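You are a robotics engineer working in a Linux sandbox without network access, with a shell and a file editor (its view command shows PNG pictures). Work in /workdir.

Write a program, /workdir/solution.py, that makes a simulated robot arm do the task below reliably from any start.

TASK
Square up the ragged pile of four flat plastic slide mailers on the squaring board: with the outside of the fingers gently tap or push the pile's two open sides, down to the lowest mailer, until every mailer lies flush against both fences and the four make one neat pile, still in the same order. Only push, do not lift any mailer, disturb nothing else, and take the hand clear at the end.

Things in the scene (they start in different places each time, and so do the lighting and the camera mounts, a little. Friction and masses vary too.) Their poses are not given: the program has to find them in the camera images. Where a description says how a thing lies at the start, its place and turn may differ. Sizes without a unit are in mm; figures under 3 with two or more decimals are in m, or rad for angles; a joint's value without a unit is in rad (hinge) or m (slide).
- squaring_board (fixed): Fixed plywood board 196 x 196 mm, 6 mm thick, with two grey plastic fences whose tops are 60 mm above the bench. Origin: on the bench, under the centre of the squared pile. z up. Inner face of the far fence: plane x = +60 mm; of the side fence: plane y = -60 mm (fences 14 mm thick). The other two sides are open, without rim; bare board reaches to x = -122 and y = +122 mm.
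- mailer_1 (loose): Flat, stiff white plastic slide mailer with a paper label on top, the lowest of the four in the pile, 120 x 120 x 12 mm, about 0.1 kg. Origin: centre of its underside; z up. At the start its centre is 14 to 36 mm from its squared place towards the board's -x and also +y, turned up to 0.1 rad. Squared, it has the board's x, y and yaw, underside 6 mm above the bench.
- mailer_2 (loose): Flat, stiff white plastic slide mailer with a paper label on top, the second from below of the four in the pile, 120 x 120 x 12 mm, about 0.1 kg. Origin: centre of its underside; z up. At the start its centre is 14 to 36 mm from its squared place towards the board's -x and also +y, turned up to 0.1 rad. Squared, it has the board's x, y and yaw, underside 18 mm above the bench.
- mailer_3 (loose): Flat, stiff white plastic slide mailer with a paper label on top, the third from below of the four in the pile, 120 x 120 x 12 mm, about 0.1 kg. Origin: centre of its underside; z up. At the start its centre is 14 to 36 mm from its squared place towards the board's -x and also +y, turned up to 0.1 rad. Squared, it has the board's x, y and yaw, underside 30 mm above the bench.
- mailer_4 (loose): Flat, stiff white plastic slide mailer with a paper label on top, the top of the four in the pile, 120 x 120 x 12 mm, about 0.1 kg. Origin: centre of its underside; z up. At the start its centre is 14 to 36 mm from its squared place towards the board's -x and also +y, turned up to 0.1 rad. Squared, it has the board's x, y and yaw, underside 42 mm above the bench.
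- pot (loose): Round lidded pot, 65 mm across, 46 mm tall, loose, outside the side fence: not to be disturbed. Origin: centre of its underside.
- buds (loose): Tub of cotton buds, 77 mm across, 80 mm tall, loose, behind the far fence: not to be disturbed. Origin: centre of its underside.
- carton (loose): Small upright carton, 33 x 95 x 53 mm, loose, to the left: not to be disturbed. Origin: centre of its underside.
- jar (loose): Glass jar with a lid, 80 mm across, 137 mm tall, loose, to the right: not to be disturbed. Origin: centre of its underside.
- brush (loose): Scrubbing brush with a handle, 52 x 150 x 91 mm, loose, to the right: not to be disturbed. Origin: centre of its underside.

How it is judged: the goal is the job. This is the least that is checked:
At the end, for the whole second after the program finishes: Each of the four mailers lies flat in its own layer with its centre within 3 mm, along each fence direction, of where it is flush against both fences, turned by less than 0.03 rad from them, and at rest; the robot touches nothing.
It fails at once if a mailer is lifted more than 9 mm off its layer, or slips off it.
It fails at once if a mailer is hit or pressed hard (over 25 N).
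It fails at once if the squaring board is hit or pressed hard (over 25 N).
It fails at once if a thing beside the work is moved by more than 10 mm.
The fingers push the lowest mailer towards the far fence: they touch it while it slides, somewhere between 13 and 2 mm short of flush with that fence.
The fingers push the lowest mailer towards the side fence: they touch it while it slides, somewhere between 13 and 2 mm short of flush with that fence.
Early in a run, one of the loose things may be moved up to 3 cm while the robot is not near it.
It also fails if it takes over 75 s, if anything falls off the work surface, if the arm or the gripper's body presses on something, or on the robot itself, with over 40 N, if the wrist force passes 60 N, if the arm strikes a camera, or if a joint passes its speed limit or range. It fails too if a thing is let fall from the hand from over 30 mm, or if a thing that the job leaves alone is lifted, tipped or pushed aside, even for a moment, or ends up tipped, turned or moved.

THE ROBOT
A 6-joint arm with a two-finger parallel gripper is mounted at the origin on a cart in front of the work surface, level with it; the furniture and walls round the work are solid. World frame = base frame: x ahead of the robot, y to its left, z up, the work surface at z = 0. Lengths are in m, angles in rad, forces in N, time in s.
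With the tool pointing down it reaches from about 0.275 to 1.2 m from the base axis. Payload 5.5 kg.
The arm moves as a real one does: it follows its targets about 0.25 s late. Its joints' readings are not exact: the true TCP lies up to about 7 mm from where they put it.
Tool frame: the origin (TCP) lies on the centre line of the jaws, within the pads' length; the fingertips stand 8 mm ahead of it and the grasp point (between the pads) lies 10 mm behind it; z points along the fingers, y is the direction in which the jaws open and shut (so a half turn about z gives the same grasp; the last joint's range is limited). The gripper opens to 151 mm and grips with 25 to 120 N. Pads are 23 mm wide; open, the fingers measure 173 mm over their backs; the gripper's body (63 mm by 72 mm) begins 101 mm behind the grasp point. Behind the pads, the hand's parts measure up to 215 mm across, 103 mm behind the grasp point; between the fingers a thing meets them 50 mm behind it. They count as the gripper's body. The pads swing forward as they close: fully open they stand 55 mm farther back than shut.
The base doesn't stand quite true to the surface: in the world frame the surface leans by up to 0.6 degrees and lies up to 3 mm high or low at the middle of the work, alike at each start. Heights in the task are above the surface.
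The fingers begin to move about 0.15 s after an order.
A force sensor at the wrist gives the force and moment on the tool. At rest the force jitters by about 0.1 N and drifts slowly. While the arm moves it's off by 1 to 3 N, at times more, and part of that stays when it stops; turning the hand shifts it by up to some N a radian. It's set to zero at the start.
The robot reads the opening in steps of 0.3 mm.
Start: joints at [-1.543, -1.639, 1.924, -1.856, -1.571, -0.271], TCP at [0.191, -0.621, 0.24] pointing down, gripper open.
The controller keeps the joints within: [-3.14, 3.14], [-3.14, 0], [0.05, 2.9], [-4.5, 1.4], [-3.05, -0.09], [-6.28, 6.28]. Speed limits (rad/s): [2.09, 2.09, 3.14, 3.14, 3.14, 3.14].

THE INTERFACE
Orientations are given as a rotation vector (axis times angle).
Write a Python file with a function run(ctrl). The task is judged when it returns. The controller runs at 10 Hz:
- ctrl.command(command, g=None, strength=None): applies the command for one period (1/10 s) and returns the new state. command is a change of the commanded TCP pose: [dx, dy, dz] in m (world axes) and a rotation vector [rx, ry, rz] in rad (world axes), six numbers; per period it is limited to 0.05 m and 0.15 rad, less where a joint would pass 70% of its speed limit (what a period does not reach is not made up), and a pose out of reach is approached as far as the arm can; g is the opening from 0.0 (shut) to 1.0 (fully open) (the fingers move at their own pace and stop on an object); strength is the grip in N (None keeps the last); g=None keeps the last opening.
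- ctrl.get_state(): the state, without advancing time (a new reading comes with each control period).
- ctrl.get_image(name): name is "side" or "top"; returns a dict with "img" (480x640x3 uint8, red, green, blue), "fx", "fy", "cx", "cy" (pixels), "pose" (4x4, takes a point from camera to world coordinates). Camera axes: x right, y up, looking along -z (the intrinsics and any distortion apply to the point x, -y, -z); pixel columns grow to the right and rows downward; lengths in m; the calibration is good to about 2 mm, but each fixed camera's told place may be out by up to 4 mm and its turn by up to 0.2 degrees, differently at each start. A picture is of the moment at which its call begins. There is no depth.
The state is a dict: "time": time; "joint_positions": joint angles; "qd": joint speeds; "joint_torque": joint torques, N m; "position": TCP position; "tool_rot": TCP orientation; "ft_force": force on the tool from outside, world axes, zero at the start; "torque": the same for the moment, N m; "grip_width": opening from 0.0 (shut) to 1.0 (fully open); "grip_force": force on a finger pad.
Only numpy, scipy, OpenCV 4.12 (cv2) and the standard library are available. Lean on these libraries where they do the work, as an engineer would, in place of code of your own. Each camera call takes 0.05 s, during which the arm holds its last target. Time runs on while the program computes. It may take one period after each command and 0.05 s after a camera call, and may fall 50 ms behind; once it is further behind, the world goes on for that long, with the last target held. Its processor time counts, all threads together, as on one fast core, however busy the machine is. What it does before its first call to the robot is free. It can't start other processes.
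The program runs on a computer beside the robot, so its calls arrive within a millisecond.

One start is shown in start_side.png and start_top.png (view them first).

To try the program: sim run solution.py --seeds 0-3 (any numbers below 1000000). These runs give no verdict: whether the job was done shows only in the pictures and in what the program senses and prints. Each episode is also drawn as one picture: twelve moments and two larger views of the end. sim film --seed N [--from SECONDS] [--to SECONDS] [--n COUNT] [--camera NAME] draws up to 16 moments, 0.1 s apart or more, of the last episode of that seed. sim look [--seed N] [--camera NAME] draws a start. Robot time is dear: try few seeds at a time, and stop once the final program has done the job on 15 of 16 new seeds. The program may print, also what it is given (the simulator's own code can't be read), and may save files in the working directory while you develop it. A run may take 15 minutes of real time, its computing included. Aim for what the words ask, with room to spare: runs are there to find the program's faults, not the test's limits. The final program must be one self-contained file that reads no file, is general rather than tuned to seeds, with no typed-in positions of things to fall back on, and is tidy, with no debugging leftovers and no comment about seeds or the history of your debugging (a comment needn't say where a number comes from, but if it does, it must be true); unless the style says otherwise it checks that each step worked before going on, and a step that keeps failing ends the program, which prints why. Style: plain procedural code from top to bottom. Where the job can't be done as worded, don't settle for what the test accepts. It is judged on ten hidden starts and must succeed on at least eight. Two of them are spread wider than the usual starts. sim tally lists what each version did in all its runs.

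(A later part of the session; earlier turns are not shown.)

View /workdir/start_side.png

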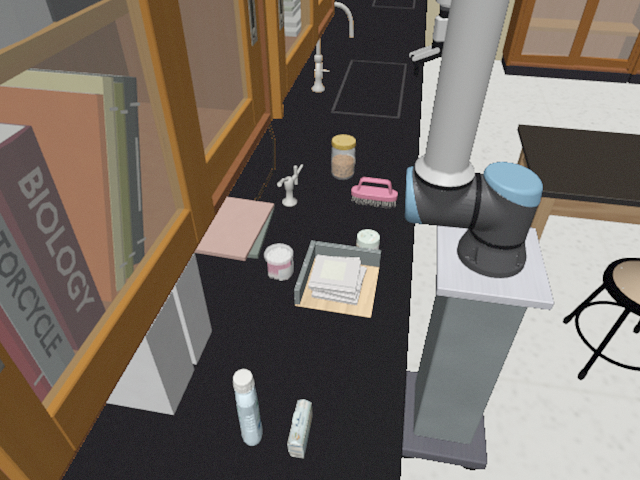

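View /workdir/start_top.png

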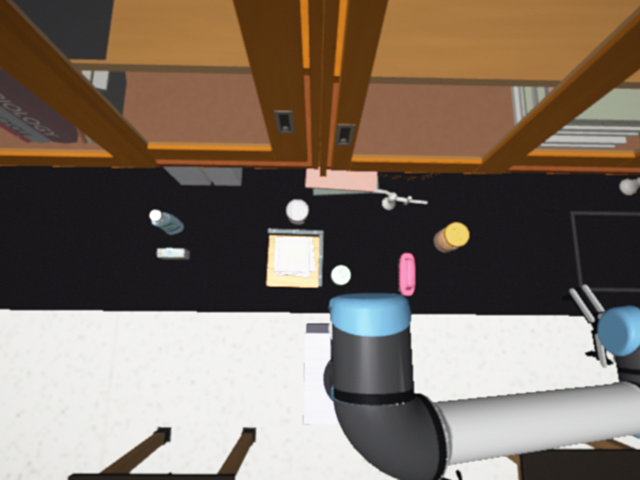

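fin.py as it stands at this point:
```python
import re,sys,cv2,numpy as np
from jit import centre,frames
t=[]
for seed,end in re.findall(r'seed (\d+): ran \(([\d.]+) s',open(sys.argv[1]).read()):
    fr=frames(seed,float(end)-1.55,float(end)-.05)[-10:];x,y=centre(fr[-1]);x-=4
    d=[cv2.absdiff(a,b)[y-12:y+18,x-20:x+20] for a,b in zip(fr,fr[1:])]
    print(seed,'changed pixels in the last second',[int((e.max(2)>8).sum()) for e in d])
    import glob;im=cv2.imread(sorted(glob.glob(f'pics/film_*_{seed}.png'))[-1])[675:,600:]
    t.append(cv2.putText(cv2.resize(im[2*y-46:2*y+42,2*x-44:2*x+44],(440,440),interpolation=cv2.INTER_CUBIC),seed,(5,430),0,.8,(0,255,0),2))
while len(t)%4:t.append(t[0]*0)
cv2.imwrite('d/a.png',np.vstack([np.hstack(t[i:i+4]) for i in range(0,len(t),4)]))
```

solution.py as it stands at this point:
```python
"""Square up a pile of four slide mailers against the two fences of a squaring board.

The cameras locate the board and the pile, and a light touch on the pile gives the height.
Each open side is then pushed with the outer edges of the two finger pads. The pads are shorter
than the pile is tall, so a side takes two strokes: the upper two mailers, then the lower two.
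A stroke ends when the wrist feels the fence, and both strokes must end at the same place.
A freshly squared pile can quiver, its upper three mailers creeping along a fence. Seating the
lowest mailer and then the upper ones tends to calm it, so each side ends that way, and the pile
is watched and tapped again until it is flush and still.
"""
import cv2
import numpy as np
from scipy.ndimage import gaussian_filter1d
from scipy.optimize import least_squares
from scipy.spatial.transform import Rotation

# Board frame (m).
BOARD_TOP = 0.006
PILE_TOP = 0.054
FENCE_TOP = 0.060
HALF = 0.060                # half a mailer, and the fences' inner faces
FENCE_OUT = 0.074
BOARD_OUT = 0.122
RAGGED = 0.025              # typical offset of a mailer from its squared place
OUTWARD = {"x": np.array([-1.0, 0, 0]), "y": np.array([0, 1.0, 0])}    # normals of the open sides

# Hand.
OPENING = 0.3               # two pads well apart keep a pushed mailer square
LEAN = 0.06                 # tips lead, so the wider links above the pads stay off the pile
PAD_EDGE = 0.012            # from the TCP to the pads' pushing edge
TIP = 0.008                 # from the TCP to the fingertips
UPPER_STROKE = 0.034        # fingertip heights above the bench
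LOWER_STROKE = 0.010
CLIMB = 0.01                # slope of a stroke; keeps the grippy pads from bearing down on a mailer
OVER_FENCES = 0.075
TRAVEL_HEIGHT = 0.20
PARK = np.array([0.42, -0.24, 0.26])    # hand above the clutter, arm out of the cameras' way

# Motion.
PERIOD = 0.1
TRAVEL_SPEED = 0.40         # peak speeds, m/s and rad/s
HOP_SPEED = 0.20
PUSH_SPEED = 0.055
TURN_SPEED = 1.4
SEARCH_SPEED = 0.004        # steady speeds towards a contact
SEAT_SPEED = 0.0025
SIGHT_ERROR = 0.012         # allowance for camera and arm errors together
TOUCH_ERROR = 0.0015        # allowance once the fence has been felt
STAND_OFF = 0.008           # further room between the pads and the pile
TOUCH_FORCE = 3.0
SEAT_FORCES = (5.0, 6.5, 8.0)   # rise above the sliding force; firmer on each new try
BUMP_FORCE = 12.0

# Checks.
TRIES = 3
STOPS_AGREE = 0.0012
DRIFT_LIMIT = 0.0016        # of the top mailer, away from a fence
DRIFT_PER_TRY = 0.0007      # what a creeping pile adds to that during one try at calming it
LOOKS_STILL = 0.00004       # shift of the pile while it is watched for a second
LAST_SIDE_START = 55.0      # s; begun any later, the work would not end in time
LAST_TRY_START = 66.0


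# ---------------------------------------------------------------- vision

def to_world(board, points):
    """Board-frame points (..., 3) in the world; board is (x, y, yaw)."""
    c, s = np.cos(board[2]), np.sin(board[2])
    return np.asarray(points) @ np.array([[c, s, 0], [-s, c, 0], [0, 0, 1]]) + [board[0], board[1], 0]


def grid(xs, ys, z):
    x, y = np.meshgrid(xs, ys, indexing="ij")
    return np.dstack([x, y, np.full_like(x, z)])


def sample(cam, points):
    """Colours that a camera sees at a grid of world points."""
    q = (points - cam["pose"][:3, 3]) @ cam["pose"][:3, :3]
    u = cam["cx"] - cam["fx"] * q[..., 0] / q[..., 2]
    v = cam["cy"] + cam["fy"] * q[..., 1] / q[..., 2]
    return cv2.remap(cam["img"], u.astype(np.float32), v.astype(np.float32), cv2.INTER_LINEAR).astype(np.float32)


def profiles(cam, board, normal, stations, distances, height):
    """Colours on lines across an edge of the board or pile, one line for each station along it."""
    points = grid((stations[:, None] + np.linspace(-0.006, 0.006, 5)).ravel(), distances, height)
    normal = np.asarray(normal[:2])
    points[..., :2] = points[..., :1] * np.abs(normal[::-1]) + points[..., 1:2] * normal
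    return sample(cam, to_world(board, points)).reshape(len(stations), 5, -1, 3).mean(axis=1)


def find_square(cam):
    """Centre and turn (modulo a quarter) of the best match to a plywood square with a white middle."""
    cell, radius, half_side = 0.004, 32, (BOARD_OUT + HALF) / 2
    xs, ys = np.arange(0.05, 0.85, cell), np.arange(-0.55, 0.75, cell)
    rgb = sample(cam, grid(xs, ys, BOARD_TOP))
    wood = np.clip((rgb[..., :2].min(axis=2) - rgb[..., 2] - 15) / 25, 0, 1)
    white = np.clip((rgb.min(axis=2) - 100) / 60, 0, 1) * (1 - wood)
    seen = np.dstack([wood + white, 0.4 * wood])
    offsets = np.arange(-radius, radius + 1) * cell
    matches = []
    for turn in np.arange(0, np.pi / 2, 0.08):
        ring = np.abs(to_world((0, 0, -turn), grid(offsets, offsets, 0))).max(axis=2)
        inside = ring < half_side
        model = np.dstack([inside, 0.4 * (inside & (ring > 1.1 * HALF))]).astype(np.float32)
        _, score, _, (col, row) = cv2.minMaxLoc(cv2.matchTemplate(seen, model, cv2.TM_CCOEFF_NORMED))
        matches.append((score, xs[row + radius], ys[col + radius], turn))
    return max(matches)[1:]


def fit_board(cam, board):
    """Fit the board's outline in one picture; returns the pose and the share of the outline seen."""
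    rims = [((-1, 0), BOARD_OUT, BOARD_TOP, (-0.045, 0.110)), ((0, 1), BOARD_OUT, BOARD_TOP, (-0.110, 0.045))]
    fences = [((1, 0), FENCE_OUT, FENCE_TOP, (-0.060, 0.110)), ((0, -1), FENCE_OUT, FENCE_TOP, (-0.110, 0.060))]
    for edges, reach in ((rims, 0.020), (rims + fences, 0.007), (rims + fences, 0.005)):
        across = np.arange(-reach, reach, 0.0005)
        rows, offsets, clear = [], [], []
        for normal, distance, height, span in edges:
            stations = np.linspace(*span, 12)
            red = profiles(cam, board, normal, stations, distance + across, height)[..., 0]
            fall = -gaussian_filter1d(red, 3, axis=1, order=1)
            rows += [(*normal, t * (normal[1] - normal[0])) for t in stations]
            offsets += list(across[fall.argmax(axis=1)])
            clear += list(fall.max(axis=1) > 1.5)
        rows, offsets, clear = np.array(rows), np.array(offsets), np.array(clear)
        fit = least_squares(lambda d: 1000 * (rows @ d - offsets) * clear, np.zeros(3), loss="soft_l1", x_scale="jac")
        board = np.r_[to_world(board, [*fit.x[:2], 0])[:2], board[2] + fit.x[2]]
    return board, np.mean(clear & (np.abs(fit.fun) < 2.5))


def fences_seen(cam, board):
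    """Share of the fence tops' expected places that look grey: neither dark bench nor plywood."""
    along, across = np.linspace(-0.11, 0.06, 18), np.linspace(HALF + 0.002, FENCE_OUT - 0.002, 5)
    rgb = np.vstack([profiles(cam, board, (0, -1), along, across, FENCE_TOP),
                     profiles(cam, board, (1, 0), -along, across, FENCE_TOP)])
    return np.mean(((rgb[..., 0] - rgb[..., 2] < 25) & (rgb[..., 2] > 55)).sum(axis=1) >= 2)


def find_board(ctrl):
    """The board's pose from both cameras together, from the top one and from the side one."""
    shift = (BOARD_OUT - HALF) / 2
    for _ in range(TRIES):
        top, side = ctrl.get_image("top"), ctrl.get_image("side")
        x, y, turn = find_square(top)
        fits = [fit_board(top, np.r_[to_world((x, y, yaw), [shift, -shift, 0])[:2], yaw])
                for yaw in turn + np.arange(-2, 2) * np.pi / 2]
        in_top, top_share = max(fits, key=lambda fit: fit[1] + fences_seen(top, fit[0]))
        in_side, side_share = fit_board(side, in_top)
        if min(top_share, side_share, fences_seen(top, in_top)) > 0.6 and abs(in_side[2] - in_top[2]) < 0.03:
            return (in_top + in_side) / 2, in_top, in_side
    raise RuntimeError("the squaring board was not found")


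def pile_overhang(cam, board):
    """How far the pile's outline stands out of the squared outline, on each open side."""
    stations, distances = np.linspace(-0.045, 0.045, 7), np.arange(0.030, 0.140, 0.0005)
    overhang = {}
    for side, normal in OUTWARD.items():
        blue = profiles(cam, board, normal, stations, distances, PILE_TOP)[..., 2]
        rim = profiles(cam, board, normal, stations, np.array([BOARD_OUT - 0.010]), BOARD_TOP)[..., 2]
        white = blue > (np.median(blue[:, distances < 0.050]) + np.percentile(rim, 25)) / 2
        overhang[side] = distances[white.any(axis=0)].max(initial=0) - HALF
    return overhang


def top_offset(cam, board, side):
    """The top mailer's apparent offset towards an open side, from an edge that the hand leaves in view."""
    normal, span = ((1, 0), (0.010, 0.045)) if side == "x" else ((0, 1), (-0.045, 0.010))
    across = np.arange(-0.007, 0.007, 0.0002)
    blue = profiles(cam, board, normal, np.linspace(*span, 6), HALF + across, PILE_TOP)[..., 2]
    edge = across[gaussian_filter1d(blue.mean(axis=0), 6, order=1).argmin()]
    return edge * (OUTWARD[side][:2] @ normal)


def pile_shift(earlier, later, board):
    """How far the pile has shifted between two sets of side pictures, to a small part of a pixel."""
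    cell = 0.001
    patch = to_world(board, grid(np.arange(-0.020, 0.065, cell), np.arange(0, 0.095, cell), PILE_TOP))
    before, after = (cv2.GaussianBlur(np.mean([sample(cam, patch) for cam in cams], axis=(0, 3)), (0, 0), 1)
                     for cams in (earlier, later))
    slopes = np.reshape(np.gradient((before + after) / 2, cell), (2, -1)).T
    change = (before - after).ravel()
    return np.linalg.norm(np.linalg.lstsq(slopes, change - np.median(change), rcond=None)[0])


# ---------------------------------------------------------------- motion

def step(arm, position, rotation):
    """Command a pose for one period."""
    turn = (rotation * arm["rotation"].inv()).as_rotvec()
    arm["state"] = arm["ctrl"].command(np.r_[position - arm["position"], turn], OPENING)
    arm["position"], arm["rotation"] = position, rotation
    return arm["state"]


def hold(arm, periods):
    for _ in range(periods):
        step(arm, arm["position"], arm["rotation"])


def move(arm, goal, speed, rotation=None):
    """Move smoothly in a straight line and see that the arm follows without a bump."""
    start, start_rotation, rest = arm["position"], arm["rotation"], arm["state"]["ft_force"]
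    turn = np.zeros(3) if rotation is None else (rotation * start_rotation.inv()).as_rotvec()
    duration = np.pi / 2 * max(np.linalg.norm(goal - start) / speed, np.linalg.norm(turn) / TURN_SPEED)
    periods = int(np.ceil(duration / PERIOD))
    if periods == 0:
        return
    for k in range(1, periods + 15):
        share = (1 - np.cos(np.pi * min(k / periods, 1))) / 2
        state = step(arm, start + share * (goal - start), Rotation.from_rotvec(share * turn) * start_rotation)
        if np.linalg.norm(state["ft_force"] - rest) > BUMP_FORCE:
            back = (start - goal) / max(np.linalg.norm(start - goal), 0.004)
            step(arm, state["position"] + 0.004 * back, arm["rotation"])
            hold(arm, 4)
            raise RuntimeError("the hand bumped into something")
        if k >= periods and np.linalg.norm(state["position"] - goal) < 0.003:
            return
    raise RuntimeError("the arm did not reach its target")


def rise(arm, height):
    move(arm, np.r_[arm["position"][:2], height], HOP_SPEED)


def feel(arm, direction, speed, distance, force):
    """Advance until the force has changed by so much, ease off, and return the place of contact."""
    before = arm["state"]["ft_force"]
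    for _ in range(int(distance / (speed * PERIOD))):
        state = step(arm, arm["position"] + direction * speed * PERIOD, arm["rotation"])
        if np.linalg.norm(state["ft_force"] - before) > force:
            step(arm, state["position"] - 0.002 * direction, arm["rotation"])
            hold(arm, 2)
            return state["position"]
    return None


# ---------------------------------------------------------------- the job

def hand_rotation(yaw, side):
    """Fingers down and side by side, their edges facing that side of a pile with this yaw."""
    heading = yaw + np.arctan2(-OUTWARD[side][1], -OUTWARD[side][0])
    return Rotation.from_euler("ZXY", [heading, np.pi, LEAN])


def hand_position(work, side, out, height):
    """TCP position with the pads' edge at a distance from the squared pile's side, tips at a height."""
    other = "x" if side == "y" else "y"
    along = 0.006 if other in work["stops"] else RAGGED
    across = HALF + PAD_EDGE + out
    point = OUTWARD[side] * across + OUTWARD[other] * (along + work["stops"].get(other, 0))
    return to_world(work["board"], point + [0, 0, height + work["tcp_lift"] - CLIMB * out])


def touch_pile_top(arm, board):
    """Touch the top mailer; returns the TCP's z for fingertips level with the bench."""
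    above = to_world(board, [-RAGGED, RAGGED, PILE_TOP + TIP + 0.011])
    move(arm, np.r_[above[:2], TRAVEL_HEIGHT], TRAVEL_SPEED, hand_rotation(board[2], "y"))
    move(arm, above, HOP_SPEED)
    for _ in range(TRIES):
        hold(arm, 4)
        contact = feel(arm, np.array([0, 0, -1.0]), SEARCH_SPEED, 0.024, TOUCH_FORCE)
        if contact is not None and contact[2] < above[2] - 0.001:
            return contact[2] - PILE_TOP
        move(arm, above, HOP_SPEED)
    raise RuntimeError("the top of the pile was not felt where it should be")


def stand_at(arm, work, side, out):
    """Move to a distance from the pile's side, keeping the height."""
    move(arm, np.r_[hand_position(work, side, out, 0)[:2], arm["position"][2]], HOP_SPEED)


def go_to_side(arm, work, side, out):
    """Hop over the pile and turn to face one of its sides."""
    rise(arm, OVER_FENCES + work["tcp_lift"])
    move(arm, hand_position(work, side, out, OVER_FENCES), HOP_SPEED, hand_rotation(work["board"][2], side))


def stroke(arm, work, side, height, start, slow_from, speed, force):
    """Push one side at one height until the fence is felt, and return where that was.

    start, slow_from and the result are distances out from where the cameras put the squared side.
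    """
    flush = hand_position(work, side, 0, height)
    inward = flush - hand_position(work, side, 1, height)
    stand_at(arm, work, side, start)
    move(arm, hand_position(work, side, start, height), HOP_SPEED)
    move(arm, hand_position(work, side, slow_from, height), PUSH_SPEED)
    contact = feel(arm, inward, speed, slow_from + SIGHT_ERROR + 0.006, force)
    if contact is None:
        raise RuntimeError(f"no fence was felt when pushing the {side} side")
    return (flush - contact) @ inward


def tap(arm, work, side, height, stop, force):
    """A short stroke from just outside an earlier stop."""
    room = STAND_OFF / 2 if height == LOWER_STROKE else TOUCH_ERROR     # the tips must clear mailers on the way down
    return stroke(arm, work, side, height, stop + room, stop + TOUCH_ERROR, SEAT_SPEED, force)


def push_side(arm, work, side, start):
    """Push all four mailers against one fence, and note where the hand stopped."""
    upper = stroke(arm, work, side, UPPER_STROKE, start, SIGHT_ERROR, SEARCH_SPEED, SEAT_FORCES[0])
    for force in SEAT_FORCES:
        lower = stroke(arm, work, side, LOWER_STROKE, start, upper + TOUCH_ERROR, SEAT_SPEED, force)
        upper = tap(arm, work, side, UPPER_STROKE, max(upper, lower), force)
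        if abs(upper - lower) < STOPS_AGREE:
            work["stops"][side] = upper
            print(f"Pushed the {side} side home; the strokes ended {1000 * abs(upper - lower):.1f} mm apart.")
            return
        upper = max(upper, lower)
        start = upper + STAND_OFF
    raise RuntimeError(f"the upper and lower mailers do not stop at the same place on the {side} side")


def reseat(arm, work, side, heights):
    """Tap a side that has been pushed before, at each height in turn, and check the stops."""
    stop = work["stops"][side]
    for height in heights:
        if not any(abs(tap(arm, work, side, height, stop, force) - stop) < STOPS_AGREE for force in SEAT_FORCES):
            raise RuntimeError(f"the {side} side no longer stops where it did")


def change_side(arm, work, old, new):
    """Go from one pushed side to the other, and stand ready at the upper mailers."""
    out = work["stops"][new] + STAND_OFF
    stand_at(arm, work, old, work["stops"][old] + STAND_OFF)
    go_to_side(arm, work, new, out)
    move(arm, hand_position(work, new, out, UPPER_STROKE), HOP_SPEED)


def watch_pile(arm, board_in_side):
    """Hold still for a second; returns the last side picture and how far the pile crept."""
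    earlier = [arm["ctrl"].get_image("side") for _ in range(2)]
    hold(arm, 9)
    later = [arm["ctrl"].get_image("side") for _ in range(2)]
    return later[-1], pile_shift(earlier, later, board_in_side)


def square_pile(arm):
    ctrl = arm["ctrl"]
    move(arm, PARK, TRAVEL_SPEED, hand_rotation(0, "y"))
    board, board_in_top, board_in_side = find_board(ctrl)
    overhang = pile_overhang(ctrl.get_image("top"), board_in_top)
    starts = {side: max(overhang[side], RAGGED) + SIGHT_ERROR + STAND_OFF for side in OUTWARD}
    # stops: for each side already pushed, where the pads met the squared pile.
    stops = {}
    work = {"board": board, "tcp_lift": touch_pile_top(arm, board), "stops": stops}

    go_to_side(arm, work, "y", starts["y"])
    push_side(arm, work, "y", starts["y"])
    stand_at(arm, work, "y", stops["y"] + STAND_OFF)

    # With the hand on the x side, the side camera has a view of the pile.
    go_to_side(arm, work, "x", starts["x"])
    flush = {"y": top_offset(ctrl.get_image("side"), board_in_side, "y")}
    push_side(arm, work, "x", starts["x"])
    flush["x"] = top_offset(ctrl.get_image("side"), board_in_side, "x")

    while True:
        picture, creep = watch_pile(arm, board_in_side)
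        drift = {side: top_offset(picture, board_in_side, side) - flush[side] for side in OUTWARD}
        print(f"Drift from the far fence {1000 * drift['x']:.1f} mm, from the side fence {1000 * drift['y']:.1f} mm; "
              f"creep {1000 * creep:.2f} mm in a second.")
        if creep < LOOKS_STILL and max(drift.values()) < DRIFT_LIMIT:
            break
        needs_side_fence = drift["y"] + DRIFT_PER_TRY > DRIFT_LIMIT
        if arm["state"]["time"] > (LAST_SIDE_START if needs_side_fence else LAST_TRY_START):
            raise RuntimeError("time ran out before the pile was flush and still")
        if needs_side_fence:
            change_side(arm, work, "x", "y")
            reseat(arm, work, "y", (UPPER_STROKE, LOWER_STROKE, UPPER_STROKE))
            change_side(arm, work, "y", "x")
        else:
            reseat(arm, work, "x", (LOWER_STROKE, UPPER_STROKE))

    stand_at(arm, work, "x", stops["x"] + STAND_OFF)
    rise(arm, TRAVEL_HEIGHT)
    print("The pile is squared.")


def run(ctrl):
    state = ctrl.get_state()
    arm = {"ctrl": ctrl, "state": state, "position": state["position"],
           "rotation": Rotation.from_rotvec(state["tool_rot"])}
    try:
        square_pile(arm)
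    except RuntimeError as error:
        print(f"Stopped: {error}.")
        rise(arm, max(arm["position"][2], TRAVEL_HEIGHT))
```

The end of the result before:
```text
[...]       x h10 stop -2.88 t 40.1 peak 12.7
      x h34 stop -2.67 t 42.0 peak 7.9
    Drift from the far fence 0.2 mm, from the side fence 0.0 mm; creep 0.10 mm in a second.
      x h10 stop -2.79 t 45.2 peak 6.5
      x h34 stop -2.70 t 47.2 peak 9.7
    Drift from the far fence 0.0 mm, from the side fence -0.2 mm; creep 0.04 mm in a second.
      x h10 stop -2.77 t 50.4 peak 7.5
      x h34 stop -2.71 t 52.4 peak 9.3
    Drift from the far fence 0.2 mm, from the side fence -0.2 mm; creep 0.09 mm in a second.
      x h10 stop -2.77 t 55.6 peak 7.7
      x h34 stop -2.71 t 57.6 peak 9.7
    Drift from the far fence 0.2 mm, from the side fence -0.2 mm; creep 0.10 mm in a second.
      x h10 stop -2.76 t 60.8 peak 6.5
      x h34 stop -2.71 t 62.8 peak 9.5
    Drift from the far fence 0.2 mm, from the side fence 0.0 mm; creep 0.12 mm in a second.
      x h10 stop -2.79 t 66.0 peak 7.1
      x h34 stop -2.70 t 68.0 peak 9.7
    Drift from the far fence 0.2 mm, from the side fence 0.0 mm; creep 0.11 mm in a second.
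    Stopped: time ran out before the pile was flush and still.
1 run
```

```bash
cd /workdir; cat > ex7.txt <<'E'

SIGHT_ERROR=.004
def square_pile(arm):
    ctrl = arm["ctrl"]
    move(arm, PARK, TRAVEL_SPEED, hand_rotation(0, "y"))
    board, bt, bs = find_board(ctrl)
    overhang = pile_overhang(ctrl.get_image("top"), bt)
    work = {"board": board, "tcp_lift": .0066-.004*(board[1]-.2), "stops": {}};stops=work['stops']
    move(arm,hand_position(work,'y',.055,.18),TRAVEL_SPEED,hand_rotation(board[2],'y'))
    for side in 'yx':
        if side=='x':stand_at(arm, work, "y", stops["y"] + STAND_OFF)
        go_to_side(arm,work,side,overhang[side]+.02);push_side(arm, work, side, overhang[side]+.02)
    def look(q):
        p,c=watch_pile(arm,bs);print('%-8s t %.1f y %.1f creep %.2f'%(q,arm['state']['time'],1000*top_offset(p,bs,'y'),c*1000))
    look('')
    while arm['state']['time']<66:
        a=tap(arm,work,'x',LOWER_STROKE,stops['x'],11);b=tap(arm,work,'x',UPPER_STROKE,stops['x'],11);look('%.2f %.2f'%(1000*(a-stops['x']),1000*(b-stops['x'])))
E
cat solution.py ex7.txt > dev.py; for s in 113 12; do sim run dev.py --seeds $s | grep -v -e drawn -e printed -e Pushed; done
```

```text
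seed 113: ran (71.76 s, 0.21 s of it while the program computed)
  peaks (forces smoothed over 0.04 s; joint_speed as a share of its limit): {'wrist_N': 17.78, 'joint_speed': 0.55}
             t 32.6 y -0.2 creep 0.07
    -0.13 -0.14 t 38.0 y 0.6 creep 0.22
    -0.15 -0.14 t 43.4 y 1.6 creep 0.24
    -0.16 -0.17 t 48.8 y 2.8 creep 0.26
    -0.19 -0.16 t 54.2 y 4.2 creep 0.36
    -0.17 -0.15 t 59.6 y 4.6 creep 0.31
    -0.19 -0.15 t 65.0 y 4.8 creep 0.23
    -0.19 -0.15 t 70.4 y 5.0 creep 0.21
1 run
seed 12: ran (67.9 s, 0.15 s of it while the program computed)
  peaks (forces smoothed over 0.04 s; joint_speed as a share of its limit): {'wrist_N': 16.8, 'joint_speed': 0.48}
             t 33.9 y 0.2 creep 0.10
    -0.17 -0.11 t 39.3 y 0.4 creep 0.10
    -0.27 -0.11 t 44.8 y 1.0 creep 0.11
    -0.18 -0.12 t 50.2 y 1.6 creep 0.00
    -0.20 -0.13 t 55.6 y 1.8 creep 0.00
    -0.18 -0.13 t 61.0 y 2.4 creep 0.11
    -0.28 -0.13 t 66.5 y 3.4 creep 0.15
1 run
```

```bash
cd /workdir; python3 - <<'E'
s=open('ex7.txt').read()
a=s.index("    while arm['state']")
s=s[:a]+'''    def soft(h,f):
        st=stops['x'];r=stroke(arm,work,'x',h,st+(.003 if h<.02 else .0012),st+.0008,.001,f);return '%.2f'%(1000*(r-st))
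    i=0
    while arm['state']['time']<66:
        if i%2==0:tap(arm,work,'x',LOWER_STROKE,stops['x'],5);look('1 soft3 '+soft(UPPER_STROKE,2))
        else:look('soft1 '+soft(LOWER_STROKE,3.5)+' soft3 '+soft(UPPER_STROKE,2))
        i+=1
'''
open('ex8.txt','w').write(s)
E
cat solution.py ex8.txt > dev.py; for s in 113 12; do sim run dev.py --seeds $s | grep -v -e drawn -e printed -e Pushed; done
```

```text
seed 113: ran (71.06 s, 0.31 s of it while the program computed)
  peaks (forces smoothed over 0.04 s; joint_speed as a share of its limit): {'wrist_N': 10.59, 'joint_speed': 0.55}
             t 32.7 y -0.2 creep 0.06
    1 soft3 0.18 t 37.9 y 0.2 creep 0.01
    soft1 0.19 soft3 0.17 t 43.2 y 0.6 creep 0.01
    1 soft3 0.15 t 48.4 y 1.2 creep 0.01
    soft1 0.08 soft3 0.15 t 53.8 y 1.6 creep 0.01
    1 soft3 0.15 t 59.0 y 2.2 creep 0.01
    soft1 0.04 soft3 0.15 t 64.5 y 2.6 creep 0.01
    1 soft3 0.17 t 69.7 y 3.2 creep 0.00
1 run
seed 12: ran (68.3 s, 0.15 s of it while the program computed)
  peaks (forces smoothed over 0.04 s; joint_speed as a share of its limit): {'wrist_N': 12.67, 'joint_speed': 0.48}
             t 33.9 y 0.2 creep 0.10
    1 soft3 0.14 t 39.3 y 0.4 creep 0.08
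    soft1 -0.05 soft3 0.13 t 45.1 y 0.6 creep 0.09
    1 soft3 0.20 t 50.4 y 1.0 creep 0.14
    soft1 -0.04 soft3 0.18 t 56.0 y 2.0 creep 0.16
    1 soft3 0.21 t 61.3 y 3.2 creep 0.18
    soft1 -0.04 soft3 0.17 t 66.9 y 4.4 creep 0.20
1 run
```

```bash
cd /workdir; python3 - <<'E'
s=open('solution.py').read()
def rep(a,b):
    global s
    assert s.count(a)==1,a
    s=s.replace(a,b)
rep("import cv2\n","import itertools\n\nimport cv2\n")
rep("lowest mailer and then the upper ones tends to calm it, so each side ends that way, and the pile\nis watched","lowest mailer and then tapping the upper ones tends to calm it, so each side ends that way, and the\npile is watched")
rep("SEAT_SPEED = 0.0025\n","SEAT_SPEED = 0.0025\nSOFT_SPEED = 0.001\n")
rep("TOUCH_FORCE = 3.0\n","TAP_FROM = 0.001\nTOUCH_FORCE = 3.0\nSOFT_FORCE = 2.0\n")
rep("DRIFT_PER_TRY = 0.0007      # what a creeping pile adds to that during one try at calming it\n","")
rep("LAST_SIDE_START = 55.0","LAST_SIDE_START = 53.5")
rep("    return stroke(arm, work, side, height, stop + room, stop + TOUCH_ERROR, SEAT_SPEED, force)",
"    speed = SOFT_SPEED if force == SOFT_FORCE else SEAT_SPEED\n    return stroke(arm, work, side, height, stop + room, stop + TAP_FROM, speed, force)")
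rep('''    for force in SEAT_FORCES:
        lower = stroke(arm, work, side, LOWER_STROKE, start, upper + TOUCH_ERROR, SEAT_SPEED, force)
        upper = tap(arm, work, side, UPPER_STROKE, max(upper, lower), force)
''','''    for lower_force, upper_force in zip(SEAT_FORCES, (SOFT_FORCE, *SEAT_FORCES[1:])):
        lower = stroke(arm, work, side, LOWER_STROKE, start, upper + TOUCH_ERROR, SEAT_SPEED, lower_force)
        upper = tap(arm, work, side, UPPER_STROKE, max(upper, lower), upper_force)
''')
rep('work["stops"][side] = upper','work["stops"][side] = lower')
a=s.index("def reseat");b=s.index("def change_side")
s=s[:a]+'''def reseat(arm, work, side, height, force):
    """Tap a side that has been pushed before, more firmly if it stops short of where it did then."""
    stop = work["stops"][side]
    for attempt in (force, *SEAT_FORCES[1:]):
        if abs(tap(arm, work, side, height, stop, attempt) - stop) < STOPS_AGREE:
            return
    raise RuntimeError(f"the {side} side no longer stops where it did")


def calm(arm, work, side, force):
    """Seat the lowest mailer, then tap the upper ones with this force."""
    reseat(arm, work, side, LOWER_STROKE, SEAT_FORCES[0])
    reseat(arm, work, side, UPPER_STROKE, force)


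'''+s[b:]
rep("    while True:\n","    # Some piles are calmed by a soft tap and some by a firmer one.\n    for force in itertools.cycle((SOFT_FORCE, SEAT_FORCES[0])):\n")
a=s.index("        if creep < LOOKS_STILL and");b=s.index('    stand_at(arm, work, "x", stops["x"] + STAND_OFF)\n    rise')
s=s[:a]+'''        needs_x = creep > LOOKS_STILL or drift["x"] > DRIFT_LIMIT
        needs_y = drift["y"] > DRIFT_LIMIT
        if not (needs_x or needs_y):
            break
        if arm["state"]["time"] > (LAST_SIDE_START if needs_y else LAST_TRY_START):
            raise RuntimeError("time ran out before the pile was flush and still")
        if needs_y:
            change_side(arm, work, "x", "y")
            reseat(arm, work, "y", UPPER_STROKE, SEAT_FORCES[0])
            calm(arm, work, "y", SOFT_FORCE)
            change_side(arm, work, "y", "x")
        if needs_x:
            calm(arm, work, "x", force)

'''+s[b:]
rep("DRIFT_LIMIT = 0.0016 ","DRIFT_LIMIT = 0.0017 ")
open('solution.py','w').write(s)
E
awk 'length>120' solution.py; for s in 10-12 101 104 113-115; do sim run solution.py --seeds $s | grep -v -e drawn -e printed -e Pushed -e '^[0-9] run'; done
```

```text
seed 10: ran (70.93 s, 0.28 s of it while the program computed)
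  peaks (forces smoothed over 0.04 s; joint_speed as a share of its limit): {'wrist_N': 10.98, 'joint_speed': 0.5}
    Drift from the far fence 0.0 mm, from the side fence 1.0 mm; creep 0.34 mm in a second.
    Drift from the far fence 0.0 mm, from the side fence 2.8 mm; creep 0.38 mm in a second.
    Drift from the far fence 0.0 mm, from the side fence 1.8 mm; creep 0.31 mm in a second.
    Stopped: time ran out before the pile was flush and still.
seed 11: ran (69.9 s, 0.25 s of it while the program computed)
  peaks (forces smoothed over 0.04 s; joint_speed as a share of its limit): {'wrist_N': 11.89, 'joint_speed': 0.49}
    Drift from the far fence 0.0 mm, from the side fence 2.2 mm; creep 0.19 mm in a second.
    Drift from the far fence 0.6 mm, from the side fence -0.2 mm; creep 0.32 mm in a second.
    Drift from the far fence 0.2 mm, from the side fence 1.2 mm; creep 0.32 mm in a second.
    Stopped: time ran out before the pile was flush and still.
seed 12: ran (66.34 s, 0.29 s of it while the program computed)
  peaks (forces smoothed over 0.04 s; joint_speed as a share of its limit): {'wrist_N': 13.06, 'joint_speed': 0.48}
    Drift from the far fence 0.2 mm, from the side fence 0.2 mm; creep 0.13 mm in a second.
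    Drift from the far fence 0.4 mm, from the side fence 0.4 mm; creep 0.09 mm in a second.
    Drift from the far fence 0.2 mm, from the side fence 0.8 mm; creep 0.12 mm in a second.
    Drift from the far fence 0.2 mm, from the side fence 1.6 mm; creep 0.14 mm in a second.
    Drift from the far fence 0.2 mm, from the side fence 2.4 mm; creep 0.14 mm in a second.
    Stopped: time ran out before the pile was flush and still.
seed 101: ran (69.16 s, 0.31 s of it while the program computed)
  peaks (forces smoothed over 0.04 s; joint_speed as a share of its limit): {'wrist_N': 11.45, 'joint_speed': 0.52}
    Drift from the far fence 0.2 mm, from the side fence 0.8 mm; creep 0.27 mm in a second.
    Drift from the far fence 0.0 mm, from the side fence 2.2 mm; creep 0.39 mm in a second.
    Drift from the far fence 0.2 mm, from the side fence 2.0 mm; creep 0.01 mm in a second.
    Stopped: time ran out before the pile was flush and still.
seed 104: ran (71.01 s, 0.26 s of it while the program computed)
  peaks (forces smoothed over 0.04 s; joint_speed as a share of its limit): {'wrist_N': 12.99, 'joint_speed': 0.45}
    Drift from the far fence 0.0 mm, from the side fence 1.0 mm; creep 0.20 mm in a second.
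    Drift from the far fence 0.0 mm, from the side fence 2.2 mm; creep 0.26 mm in a second.
    Drift from the far fence 0.0 mm, from the side fence 2.4 mm; creep 0.23 mm in a second.
    Stopped: time ran out before the pile was flush and still.
seed 113: ran (69.86 s, 0.21 s of it while the program computed)
  peaks (forces smoothed over 0.04 s; joint_speed as a share of its limit): {'wrist_N': 12.11, 'joint_speed': 0.55}
    Drift from the far fence 0.0 mm, from the side fence 0.6 mm; creep 0.15 mm in a second.
    Drift from the far fence 0.0 mm, from the side fence 1.4 mm; creep 0.26 mm in a second.
    Drift from the far fence 0.0 mm, from the side fence 2.2 mm; creep 0.01 mm in a second.
    Drift from the far fence 1.2 mm, from the side fence 0.6 mm; creep 0.37 mm in a second.
    Stopped: time ran out before the pile was flush and still.
seed 114: ran (46.39 s, 0.34 s of it while the program computed)
  peaks (forces smoothed over 0.04 s; joint_speed as a share of its limit): {'wrist_N': 11.13, 'joint_speed': 0.52}
    Drift from the far fence 0.0 mm, from the side fence 0.8 mm; creep 0.00 mm in a second.
    The pile is squared.
seed 115: ran (46.63 s, 0.28 s of it while the program computed)
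  peaks (forces smoothed over 0.04 s; joint_speed as a share of its limit): {'wrist_N': 15.07, 'joint_speed': 0.54}
    Drift from the far fence 0.0 mm, from the side fence 0.2 mm; creep 0.03 mm in a second.
    The pile is squared.
```

```bash
cd /workdir; python3 - <<'E'
s=open('solution.py').read()
def rep(a,b):
    global s
    assert s.count(a)==1,a
    s=s.replace(a,b)
rep("import itertools\n\n","");rep("SOFT_SPEED = 0.001\n","");rep("TAP_FROM = 0.001\n","");rep("SOFT_FORCE = 2.0\n","")
rep("TOUCH_ERROR = 0.0015","TOUCH_ERROR = 0.0013")
a=s.index("LOOKS_STILL = ");b=s.index("\n\n# ---------------------------------------------------------------- vision")
s=s[:a]+'''LOOKS_STILL = 0.00004       # shift of the pile while it is watched for a second
SHORT_TRY = 5.5             # s; a round of taps where the hand waits, and one that needs a hop
LONG_TRY = 12.5
LAST_TRY_START = 60.5       # s; begun any later, a round would not end in time
'''+s[b:]
rep('''"""How far the pile has shifted between two sets of side pictures, to a small part of a pixel."""''','''"""The pile's shift along the board's x and y between two sets of side pictures."""''')
rep("return np.linalg.norm(np.linalg.lstsq(slopes, change - np.median(change), rcond=None)[0])","return np.linalg.lstsq(slopes, change - np.median(change), rcond=None)[0]")
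rep('''def stroke(arm, work, side, height, start, slow_from, speed, force):''','''def stroke(arm, work, side, height, start, slow_from, force, speed=SEAT_SPEED):''')
a=s.index("def tap(");b=s.index("def square_pile")
s=s[:a]+'''def push_side(arm, work, side, start):
    """Push all four mailers against one fence, and note where the hand stopped."""
    upper = stroke(arm, work, side, UPPER_STROKE, start, SIGHT_ERROR, SEAT_FORCES[0], SEARCH_SPEED)
    for force in SEAT_FORCES:
        lower = stroke(arm, work, side, LOWER_STROKE, start, upper + TOUCH_ERROR, force)
        near = max(upper, lower) + TOUCH_ERROR
        upper = stroke(arm, work, side, UPPER_STROKE, near, near, force)
        if abs(upper - lower) < STOPS_AGREE:
            work["stops"][side] = upper
            print(f"Pushed the {side} side home; the strokes ended {1000 * abs(upper - lower):.1f} mm apart.")
            return
        upper = max(upper, lower)
        start = upper + STAND_OFF
    raise RuntimeError(f"the upper and lower mailers do not stop at the same place on the {side} side")


def tap(arm, work, side, height, room):
    """Tap a side that has been pushed before, more firmly if it stops short of where it did then."""
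    stop = work["stops"][side]
    for force in SEAT_FORCES:
        if abs(stroke(arm, work, side, height, stop + room, stop + TOUCH_ERROR, force) - stop) < STOPS_AGREE:
            return
    raise RuntimeError(f"the {side} side no longer stops where it did")


def tap_round(arm, work, old_side, side, drift):
    """Seat one side again, lowest mailer then upper ones, and wait where the side camera can see."""
    stops, drift = work["stops"], max(drift, 0)
    if "y" in (old_side, side):
        stand_at(arm, work, old_side, stops[old_side] + STAND_OFF)
        go_to_side(arm, work, side, stops[side] + drift + STAND_OFF)
        tap(arm, work, side, UPPER_STROKE, drift + STAND_OFF)
    tap(arm, work, side, LOWER_STROKE, drift + STAND_OFF / 2)
    tap(arm, work, side, UPPER_STROKE, TOUCH_ERROR)
    if side == "y":
        take_hand_clear(arm, work, side)


def take_hand_clear(arm, work, side):
    stand_at(arm, work, side, work["stops"][side] + STAND_OFF)
    rise(arm, TRAVEL_HEIGHT)


def watch_pile(arm, board_in_side):
    """Hold still for a second, or until the pile is seen to creep; returns a picture and the creep."""
    earlier = [arm["ctrl"].get_image("side") for _ in range(2)]
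    for _ in range(2):
        hold(arm, 4)
        later = [arm["ctrl"].get_image("side") for _ in range(2)]
        creep = pile_shift(earlier, later, board_in_side)
        if np.linalg.norm(creep) > 2 * LOOKS_STILL:
            break
    return later[-1], creep


'''+s[b:]
a=s.index("    # Some piles are calmed");b=s.index("def run(")
s=s[:a]+'''    side = "x"
    while True:
        picture, creep = watch_pile(arm, board_in_side)
        drift = {name: top_offset(picture, board_in_side, name) - flush[name] for name in OUTWARD}
        still, now = np.linalg.norm(creep) < LOOKS_STILL, arm["state"]["time"]
        print(f"The pile is {'still' if still else 'creeping'}; its top has drifted {1000 * drift['x']:.1f} mm "
              f"from the far fence and {1000 * drift['y']:.1f} mm from the side fence.")
        if still and max(drift.values()) < DRIFT_LIMIT:
            break
        if now > LAST_TRY_START:
            raise RuntimeError("time ran out before the pile was both flush and still")
        # A pile creeps along the fence that it needs to be tapped against. Calm it first, as long
        # as that leaves time to close the wider gap afterwards.
        old_side, side = side, "x" if abs(creep[1]) > abs(creep[0]) else "y"
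        if still or now + (LONG_TRY if "y" in (old_side, side) else SHORT_TRY) > LAST_TRY_START:
            side = max(drift, key=drift.get)
        tap_round(arm, work, old_side, side, drift[side])

    take_hand_clear(arm, work, side)
    print("The pile is squared.")


'''+s[b:]
open('solution.py','w').write(s)
E
awk 'length>120' solution.py; for s in 10-12 101 104 113; do sim run solution.py --seeds $s | grep -v -e drawn -e printed -e Pushed -e '^[0-9] run'; done | tee d/f3.txt; python3 fin.py d/f3.txt
```

```text
seed 10: ran (74.73 s, 0.28 s of it while the program computed)
  peaks (forces smoothed over 0.04 s; joint_speed as a share of its limit): {'wrist_N': 11.63, 'joint_speed': 0.5}
    The pile is creeping; its top has drifted 0.0 mm from the far fence and 0.8 mm from the side fence.
    The pile is still; its top has drifted 0.0 mm from the far fence and 1.8 mm from the side fence.
    The pile is creeping; its top has drifted 1.2 mm from the far fence and 0.0 mm from the side fence.
    The pile is still; its top has drifted 0.2 mm from the far fence and 1.0 mm from the side fence.
    The pile is squared.
seed 11: ran (45.1 s, 0.25 s of it while the program computed)
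  peaks (forces smoothed over 0.04 s; joint_speed as a share of its limit): {'wrist_N': 13.81, 'joint_speed': 0.49}
    The pile is still; its top has drifted 0.0 mm from the far fence and 1.6 mm from the side fence.
    The pile is squared.
seed 12: ran (61.14 s, 0.29 s of it while the program computed)
  peaks (forces smoothed over 0.04 s; joint_speed as a share of its limit): {'wrist_N': 13.12, 'joint_speed': 0.48}
    The pile is creeping; its top has drifted 0.0 mm from the far fence and 0.0 mm from the side fence.
    The pile is creeping; its top has drifted 0.0 mm from the far fence and -0.2 mm from the side fence.
    The pile is creeping; its top has drifted 0.0 mm from the far fence and 0.0 mm from the side fence.
    The pile is still; its top has drifted 0.0 mm from the far fence and -0.2 mm from the side fence.
    The pile is squared.
seed 101: ran (49.26 s, 0.31 s of it while the program computed)
  peaks (forces smoothed over 0.04 s; joint_speed as a share of its limit): {'wrist_N': 10.1, 'joint_speed': 0.52}
    The pile is creeping; its top has drifted 0.0 mm from the far fence and 0.6 mm from the side fence.
    The pile is still; its top has drifted 0.0 mm from the far fence and 1.4 mm from the side fence.
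    The pile is squared.
seed 104: ran (51.11 s, 0.26 s of it while the program computed)
  peaks (forces smoothed over 0.04 s; joint_speed as a share of its limit): {'wrist_N': 12.96, 'joint_speed': 0.44}
    The pile is creeping; its top has drifted 0.2 mm from the far fence and 0.6 mm from the side fence.
    The pile is still; its top has drifted 0.2 mm from the far fence and 1.4 mm from the side fence.
    The pile is squared.
seed 113: ran (64.25 s, 0.1 s of it while the program computed)
  peaks (forces smoothed over 0.04 s; joint_speed as a share of its limit): {'wrist_N': 11.97, 'joint_speed': 0.55}
    The pile is creeping; its top has drifted 0.0 mm from the far fence and 0.6 mm from the side fence.
    The pile is creeping; its top has drifted 0.0 mm from the far fence and 1.4 mm from the side fence.
    The pile is still; its top has drifted 0.0 mm from the far fence and 2.2 mm from the side fence.
    The pile is creeping; its top has drifted 0.8 mm from the far fence and 0.0 mm from the side fence.
    Stopped: time ran out before the pile was both flush and still.
10 changed pixels in the last second [0, 0, 0, 0, 0, 0, 0, 0, 0]
11 changed pixels in the last second [0, 0, 0, 0, 0, 0, 0, 0, 0]
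12 changed pixels in the last second [4, 2, 3, 5, 2, 1, 4, 5, 3]
101 changed pixels in the last second [0, 0, 0, 0, 0, 0, 0, 0, 0]
104 changed pixels in the last second [0, 0, 0, 0, 0, 0, 0, 0, 0]
113 changed pixels in the last second [2, 4, 1, 5, 3, 2, 0, 5, 1]
```

```bash
cd /workdir; python3 - <<'E'
s=open('solution.py').read()
def rep(a,b):
    global s
    assert s.count(a)==1,a
    s=s.replace(a,b)
rep("LOWER_STROKE = 0.010\n","MIDDLE_STROKE = 0.022\nLOWER_STROKE = 0.010\n")
rep("TOUCH_FORCE = 3.0\n","NUDGE_SHORT = 0.0005        # a nudge ends this far before the stop\nTOUCH_FORCE = 3.0\n")
rep("LAST_TRY_START = 60.5","LAST_TRY_START = 60.0")
rep('''    rise(arm, OVER_FENCES + work["tcp_lift"])''','''    rise(arm, OVER_FENCES + work["tcp_lift"])''')
rep('''def rise(arm, height):
    move(arm, np.r_[arm["position"][:2], height], HOP_SPEED)''','''def rise(arm, height):
    """Go straight up to at least this height."""
    move(arm, np.r_[arm["position"][:2], max(arm["position"][2], height)], HOP_SPEED)''')
rep('rise(arm, max(arm["position"][2], TRAVEL_HEIGHT))','rise(arm, TRAVEL_HEIGHT)')
a=s.index("def tap_round");b=s.index("def watch_pile")
s=s[:a]+'''def take_hand_clear(arm, work, side):
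    stand_at(arm, work, side, work["stops"][side] + STAND_OFF)
    rise(arm, TRAVEL_HEIGHT)


def return_to_side(arm, work, old_side, side, room):
    stand_at(arm, work, old_side, work["stops"][old_side] + STAND_OFF)
    go_to_side(arm, work, side, work["stops"][side] + room)


def tap_round(arm, work, old_side, side, drift):
    """Seat one side again, lowest mailer then upper ones, and wait where the side camera can see."""
    if "y" in (old_side, side):
        return_to_side(arm, work, old_side, side, drift + STAND_OFF)
        tap(arm, work, side, UPPER_STROKE, drift + STAND_OFF)
    tap(arm, work, side, LOWER_STROKE, drift + STAND_OFF / 2)
    tap(arm, work, side, UPPER_STROKE, TOUCH_ERROR)
    if side == "y":
        take_hand_clear(arm, work, side)


def nudge_to_side_fence(arm, work, old_side, drift):
    """Push the upper three mailers back without pressing them on the fence, which can restart the creep."""
    stop = work["stops"]["y"]
    return_to_side(arm, work, old_side, "y", drift + STAND_OFF)
    move(arm, hand_position(work, "y", stop + drift + STAND_OFF, MIDDLE_STROKE), HOP_SPEED)
    move(arm, hand_position(work, "y", stop + NUDGE_SHORT, MIDDLE_STROKE), PUSH_SPEED / 3)
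    hold(arm, 6)
    take_hand_clear(arm, work, "y")


'''+s[b:]
a=s.index('    stand_at(arm, work, "y", stops["y"] + STAND_OFF)\n\n    # With');b=s.index('    push_side(arm, work, "x"')
s=s[:a]+'''    pushed_time = arm["state"]["time"]
    stand_at(arm, work, "y", stops["y"] + STAND_OFF)

    # With the hand on the x side, the side camera has a view of the pile. Note how the top mailer
    # looks when flush with the side fence, less any creep since it was pushed there.
    go_to_side(arm, work, "x", starts["x"])
    earlier, earlier_time = ctrl.get_image("side"), arm["state"]["time"]
    move(arm, hand_position(work, "x", starts["x"], UPPER_STROKE), HOP_SPEED)
    rate = pile_shift([earlier], [ctrl.get_image("side")], board_in_side)[1] / (arm["state"]["time"] - earlier_time)
    flush = {"y": top_offset(earlier, board_in_side, "y") - max(rate, 0) * (earlier_time - pushed_time)}
'''+s[b:]
rep("drift = {name: top_offset(picture, board_in_side, name) - flush[name] for name in OUTWARD}","drift = {name: max(top_offset(picture, board_in_side, name) - flush[name], 0) for name in OUTWARD}")
rep('''        tap_round(arm, work, old_side, side, drift[side])
''','''        if still and side == "y":
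            nudge_to_side_fence(arm, work, old_side, drift[side])
        else:
            tap_round(arm, work, old_side, side, drift[side])
''')
open('solution.py','w').write(s)
E
awk 'length>120' solution.py; for s in 10-11 113; do sim run solution.py --seeds $s | grep -v -e drawn -e printed -e Pushed -e '^[0-9] run'; done | tee d/f3.txt; python3 fin.py d/f3.txt
```

```text
seed 10: ran (67.98 s, 0.28 s of it while the program computed)
  peaks (forces smoothed over 0.04 s; joint_speed as a share of its limit): {'wrist_N': 10.31, 'joint_speed': 0.5}
    The pile is creeping; its top has drifted 0.2 mm from the far fence and 0.8 mm from the side fence.
    The pile is still; its top has drifted 0.0 mm from the far fence and 1.8 mm from the side fence.
    The pile is creeping; its top has drifted 0.2 mm from the far fence and 1.8 mm from the side fence.
    The pile is creeping; its top has drifted 1.4 mm from the far fence and 0.0 mm from the side fence.
    Stopped: time ran out before the pile was both flush and still.
seed 11: ran (62.15 s, 0.25 s of it while the program computed)
  peaks (forces smoothed over 0.04 s; joint_speed as a share of its limit): {'wrist_N': 14.24, 'joint_speed': 0.49}
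    The pile is still; its top has drifted 0.0 mm from the far fence and 2.3 mm from the side fence.
    The pile is creeping; its top has drifted 0.2 mm from the far fence and 2.1 mm from the side fence.
    The pile is creeping; its top has drifted 1.6 mm from the far fence and 0.3 mm from the side fence.
    Stopped: time ran out before the pile was both flush and still.
seed 113: ran (70.4 s, 0.1 s of it while the program computed)
  peaks (forces smoothed over 0.04 s; joint_speed as a share of its limit): {'wrist_N': 11.97, 'joint_speed': 0.55}
    The pile is creeping; its top has drifted 0.0 mm from the far fence and 0.8 mm from the side fence.
    The pile is creeping; its top has drifted 0.0 mm from the far fence and 1.4 mm from the side fence.
    The pile is still; its top has drifted 0.0 mm from the far fence and 2.2 mm from the side fence.
    The pile is creeping; its top has drifted 0.0 mm from the far fence and 1.8 mm from the side fence.
    The pile is creeping; its top has drifted 1.0 mm from the far fence and 0.2 mm from the side fence.
    Stopped: time ran out before the pile was both flush and still.
10 changed pixels in the last second [3, 7, 6, 8, 7, 7, 6, 5, 6]
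11 changed pixels in the last second [8, 9, 8, 5, 7, 5, 4, 4, 3]
113 changed pixels in the last second [3, 3, 4, 1, 6, 0, 1, 5, 5]
```

```bash
cd /workdir; python3 - <<'E'
s=open('solution.py').read()
def rep(a,b):
    global s
    assert s.count(a)==1,a
    s=s.replace(a,b)
rep("MIDDLE_STROKE = 0.022\n","");rep("NUDGE_SHORT = 0.0005        # a nudge ends this far before the stop\n","")
a=s.index("DRIFT_LIMIT = ");b=s.index("\n\n# ---------------------------------------------------------------- vision")
s=s[:a]+'''DRIFT_LIMIT = 0.0019        # of the top mailer, away from a fence
DRIFT_PER_TRY = 0.0008      # what a creeping pile adds to that during one try at calming it
LOOKS_STILL = 0.00004       # shift of the pile while it is watched for a second
LAST_SIDE_START = 53.0      # s; begun any later, a return to the side fence would not end in time
LAST_TRY_START = 66.0       # s; the same for a try at calming the pile
'''+s[b:]
a=s.index("def take_hand_clear");b=s.index("def watch_pile")
s=s[:a]+'''def change_side(arm, work, old_side, side, room):
    """Go from one pushed side to the other, and tap its upper mailers home."""
    stand_at(arm, work, old_side, work["stops"][old_side] + STAND_OFF)
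    go_to_side(arm, work, side, work["stops"][side] + room)
    tap(arm, work, side, UPPER_STROKE, room)


'''+s[b:]
rep('''    side = "x"
    while True:''','''    while True:''')
a=s.index("        if now > LAST_TRY_START:");b=s.index('    print("The pile is squared.")')
s=s[:a]+'''        if now > LAST_TRY_START or (now > LAST_SIDE_START and drift["y"] + DRIFT_PER_TRY > DRIFT_LIMIT):
            raise RuntimeError("time ran out before the pile was both flush and still")
        if drift["y"] >= DRIFT_LIMIT:
            change_side(arm, work, "x", "y", drift["y"] + STAND_OFF)
            tap(arm, work, "y", LOWER_STROKE, drift["y"] + STAND_OFF / 2)
            change_side(arm, work, "y", "x", STAND_OFF)
        tap(arm, work, "x", LOWER_STROKE, drift["x"] + STAND_OFF / 2)
        tap(arm, work, "x", UPPER_STROKE, TOUCH_ERROR)

    stand_at(arm, work, "x", stops["x"] + STAND_OFF)
    rise(arm, TRAVEL_HEIGHT)
'''+s[b:]
rep("np.linalg.norm(creep) < LOOKS_STILL, arm","creep < LOOKS_STILL, arm")
rep('''creep = pile_shift(earlier, later, board_in_side)
        if np.linalg.norm(creep) > 2''','''creep = np.linalg.norm(pile_shift(earlier, later, board_in_side))
        if creep > 2''')
a=s.index("A freshly squared");b=s.index('"""\nimport')
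s=s[:a]+'''A freshly squared pile can quiver, its upper three mailers creeping along a fence. Seating the
lowest mailer and then the upper ones against the far fence tends to calm it, so the work ends
that way, and the pile is watched and tapped again until it is flush and still.
'''+s[b:]
open('solution.py','w').write(s)
E
awk 'length>120' solution.py; sed -n '/^def push_side/,$p' solution.py; for s in 11 113; do sim run solution.py --seeds $s | grep -v -e drawn -e printed -e Pushed -e '^[0-9] run'; done | tee d/f3.txt; python3 fin.py d/f3.txt
```

```text
def push_side(arm, work, side, start):
    """Push all four mailers against one fence, and note where the hand stopped."""
    upper = stroke(arm, work, side, UPPER_STROKE, start, SIGHT_ERROR, SEAT_FORCES[0], SEARCH_SPEED)
    for force in SEAT_FORCES:
        lower = stroke(arm, work, side, LOWER_STROKE, start, upper + TOUCH_ERROR, force)
        near = max(upper, lower) + TOUCH_ERROR
        upper = stroke(arm, work, side, UPPER_STROKE, near, near, force)
        if abs(upper - lower) < STOPS_AGREE:
            work["stops"][side] = upper
            print(f"Pushed the {side} side home; the strokes ended {1000 * abs(upper - lower):.1f} mm apart.")
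            return
        upper = max(upper, lower)
        start = upper + STAND_OFF
    raise RuntimeError(f"the upper and lower mailers do not stop at the same place on the {side} side")


def tap(arm, work, side, height, room):
    """Tap a side that has been pushed before, more firmly if it stops short of where it did then."""
    stop = work["stops"][side]
    for force in SEAT_FORCES:
        if abs(stroke(arm, work, side, height, stop + room, stop + TOUCH_ERROR, force) - stop) < STOPS_AGREE:
            return
    raise RuntimeError(f"the {side} side no longer stops where it did")


def change_side(arm, work, old_side, side, room):
    """Go from one pushed side to the other, and tap its upper mailers home."""
    stand_at(arm, work, old_side, work["stops"][old_side] + STAND_OFF)
    go_to_side(arm, work, side, work["stops"][side] + room)
    tap(arm, work, side, UPPER_STROKE, room)


def watch_pile(arm, board_in_side):
    """Hold still for a second, or until the pile is seen to creep; returns a picture and the creep."""
    earlier = [arm["ctrl"].get_image("side") for _ in range(2)]
    for _ in range(2):
        hold(arm, 4)
        later = [arm["ctrl"].get_image("side") for _ in range(2)]
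        creep = np.linalg.norm(pile_shift(earlier, later, board_in_side))
        if creep > 2 * LOOKS_STILL:
            break
    return later[-1], creep


def square_pile(arm):
    ctrl = arm["ctrl"]
    move(arm, PARK, TRAVEL_SPEED, hand_rotation(0, "y"))
    board, board_in_top, board_in_side = find_board(ctrl)
    overhang = pile_overhang(ctrl.get_image("top"), board_in_top)
    starts = {side: max(overhang[side], RAGGED) + SIGHT_ERROR + STAND_OFF for side in OUTWARD}
    # stops: for each side already pushed, where the pads met the squared pile.
    stops = {}
    work = {"board": board, "tcp_lift": touch_pile_top(arm, board), "stops": stops}

    go_to_side(arm, work, "y", starts["y"])
    push_side(arm, work, "y", starts["y"])
    pushed_time = arm["state"]["time"]
    stand_at(arm, work, "y", stops["y"] + STAND_OFF)

    # With the hand on the x side, the side camera has a view of the pile. Note how the top mailer
    # looks when flush with the side fence, less any creep since it was pushed there.
    go_to_side(arm, work, "x", starts["x"])
    earlier, earlier_time = ctrl.get_image("side"), arm["state"]["time"]
    move(arm, hand_position(work, "x", starts["x"], UPPER_STROKE), HOP_SPEED)
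    rate = pile_shift([earlier], [ctrl.get_image("side")], board_in_side)[1] / (arm["state"]["time"] - earlier_time)
    flush = {"y": top_offset(earlier, board_in_side, "y") - max(rate, 0) * (earlier_time - pushed_time)}
    push_side(arm, work, "x", starts["x"])
    flush["x"] = top_offset(ctrl.get_image("side"), board_in_side, "x")

    while True:
        picture, creep = watch_pile(arm, board_in_side)
        drift = {name: max(top_offset(picture, board_in_side, name) - flush[name], 0) for name in OUTWARD}
        still, now = creep < LOOKS_STILL, arm["state"]["time"]
        print(f"The pile is {'still' if still else 'creeping'}; its top has drifted {1000 * drift['x']:.1f} mm "
              f"from the far fence and {1000 * drift['y']:.1f} mm from the side fence.")
        if still and max(drift.values()) < DRIFT_LIMIT:
            break
        if now > LAST_TRY_START or (now > LAST_SIDE_START and drift["y"] + DRIFT_PER_TRY > DRIFT_LIMIT):
            raise RuntimeError("time ran out before the pile was both flush and still")
        if drift["y"] >= DRIFT_LIMIT:
            change_side(arm, work, "x", "y", drift["y"] + STAND_OFF)
            tap(arm, work, "y", LOWER_STROKE, drift["y"] + STAND_OFF / 2)
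            change_side(arm, work, "y", "x", STAND_OFF)
        tap(arm, work, "x", LOWER_STROKE, drift["x"] + STAND_OFF / 2)
        tap(arm, work, "x", UPPER_STROKE, TOUCH_ERROR)

    stand_at(arm, work, "x", stops["x"] + STAND_OFF)
    rise(arm, TRAVEL_HEIGHT)
    print("The pile is squared.")


def run(ctrl):
    state = ctrl.get_state()
    arm = {"ctrl": ctrl, "state": state, "position": state["position"],
           "rotation": Rotation.from_rotvec(state["tool_rot"])}
    try:
        square_pile(arm)
    except RuntimeError as error:
        print(f"Stopped: {error}.")
        rise(arm, TRAVEL_HEIGHT)
seed 11: ran (63.65 s, 0.25 s of it while the program computed)
  peaks (forces smoothed over 0.04 s; joint_speed as a share of its limit): {'wrist_N': 14.24, 'joint_speed': 0.49}
    The pile is still; its top has drifted 0.0 mm from the far fence and 2.3 mm from the side fence.
    The pile is still; its top has drifted 0.2 mm from the far fence and 2.5 mm from the side fence.
    Stopped: time ran out before the pile was both flush and still.
seed 113: ran (72.3 s, 0.1 s of it while the program computed)
  peaks (forces smoothed over 0.04 s; joint_speed as a share of its limit): {'wrist_N': 11.97, 'joint_speed': 0.55}
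    The pile is creeping; its top has drifted 0.0 mm from the far fence and 0.8 mm from the side fence.
    The pile is creeping; its top has drifted 0.0 mm from the far fence and 1.4 mm from the side fence.
    The pile is still; its top has drifted 0.0 mm from the far fence and 2.2 mm from the side fence.
    The pile is still; its top has drifted 0.0 mm from the far fence and 1.2 mm from the side fence.
    The pile is squared.
11 changed pixels in the last second [0, 0, 0, 0, 0, 0, 0, 0, 0]
113 changed pixels in the last second [0, 0, 0, 0, 0, 0, 0, 0, 0]
```

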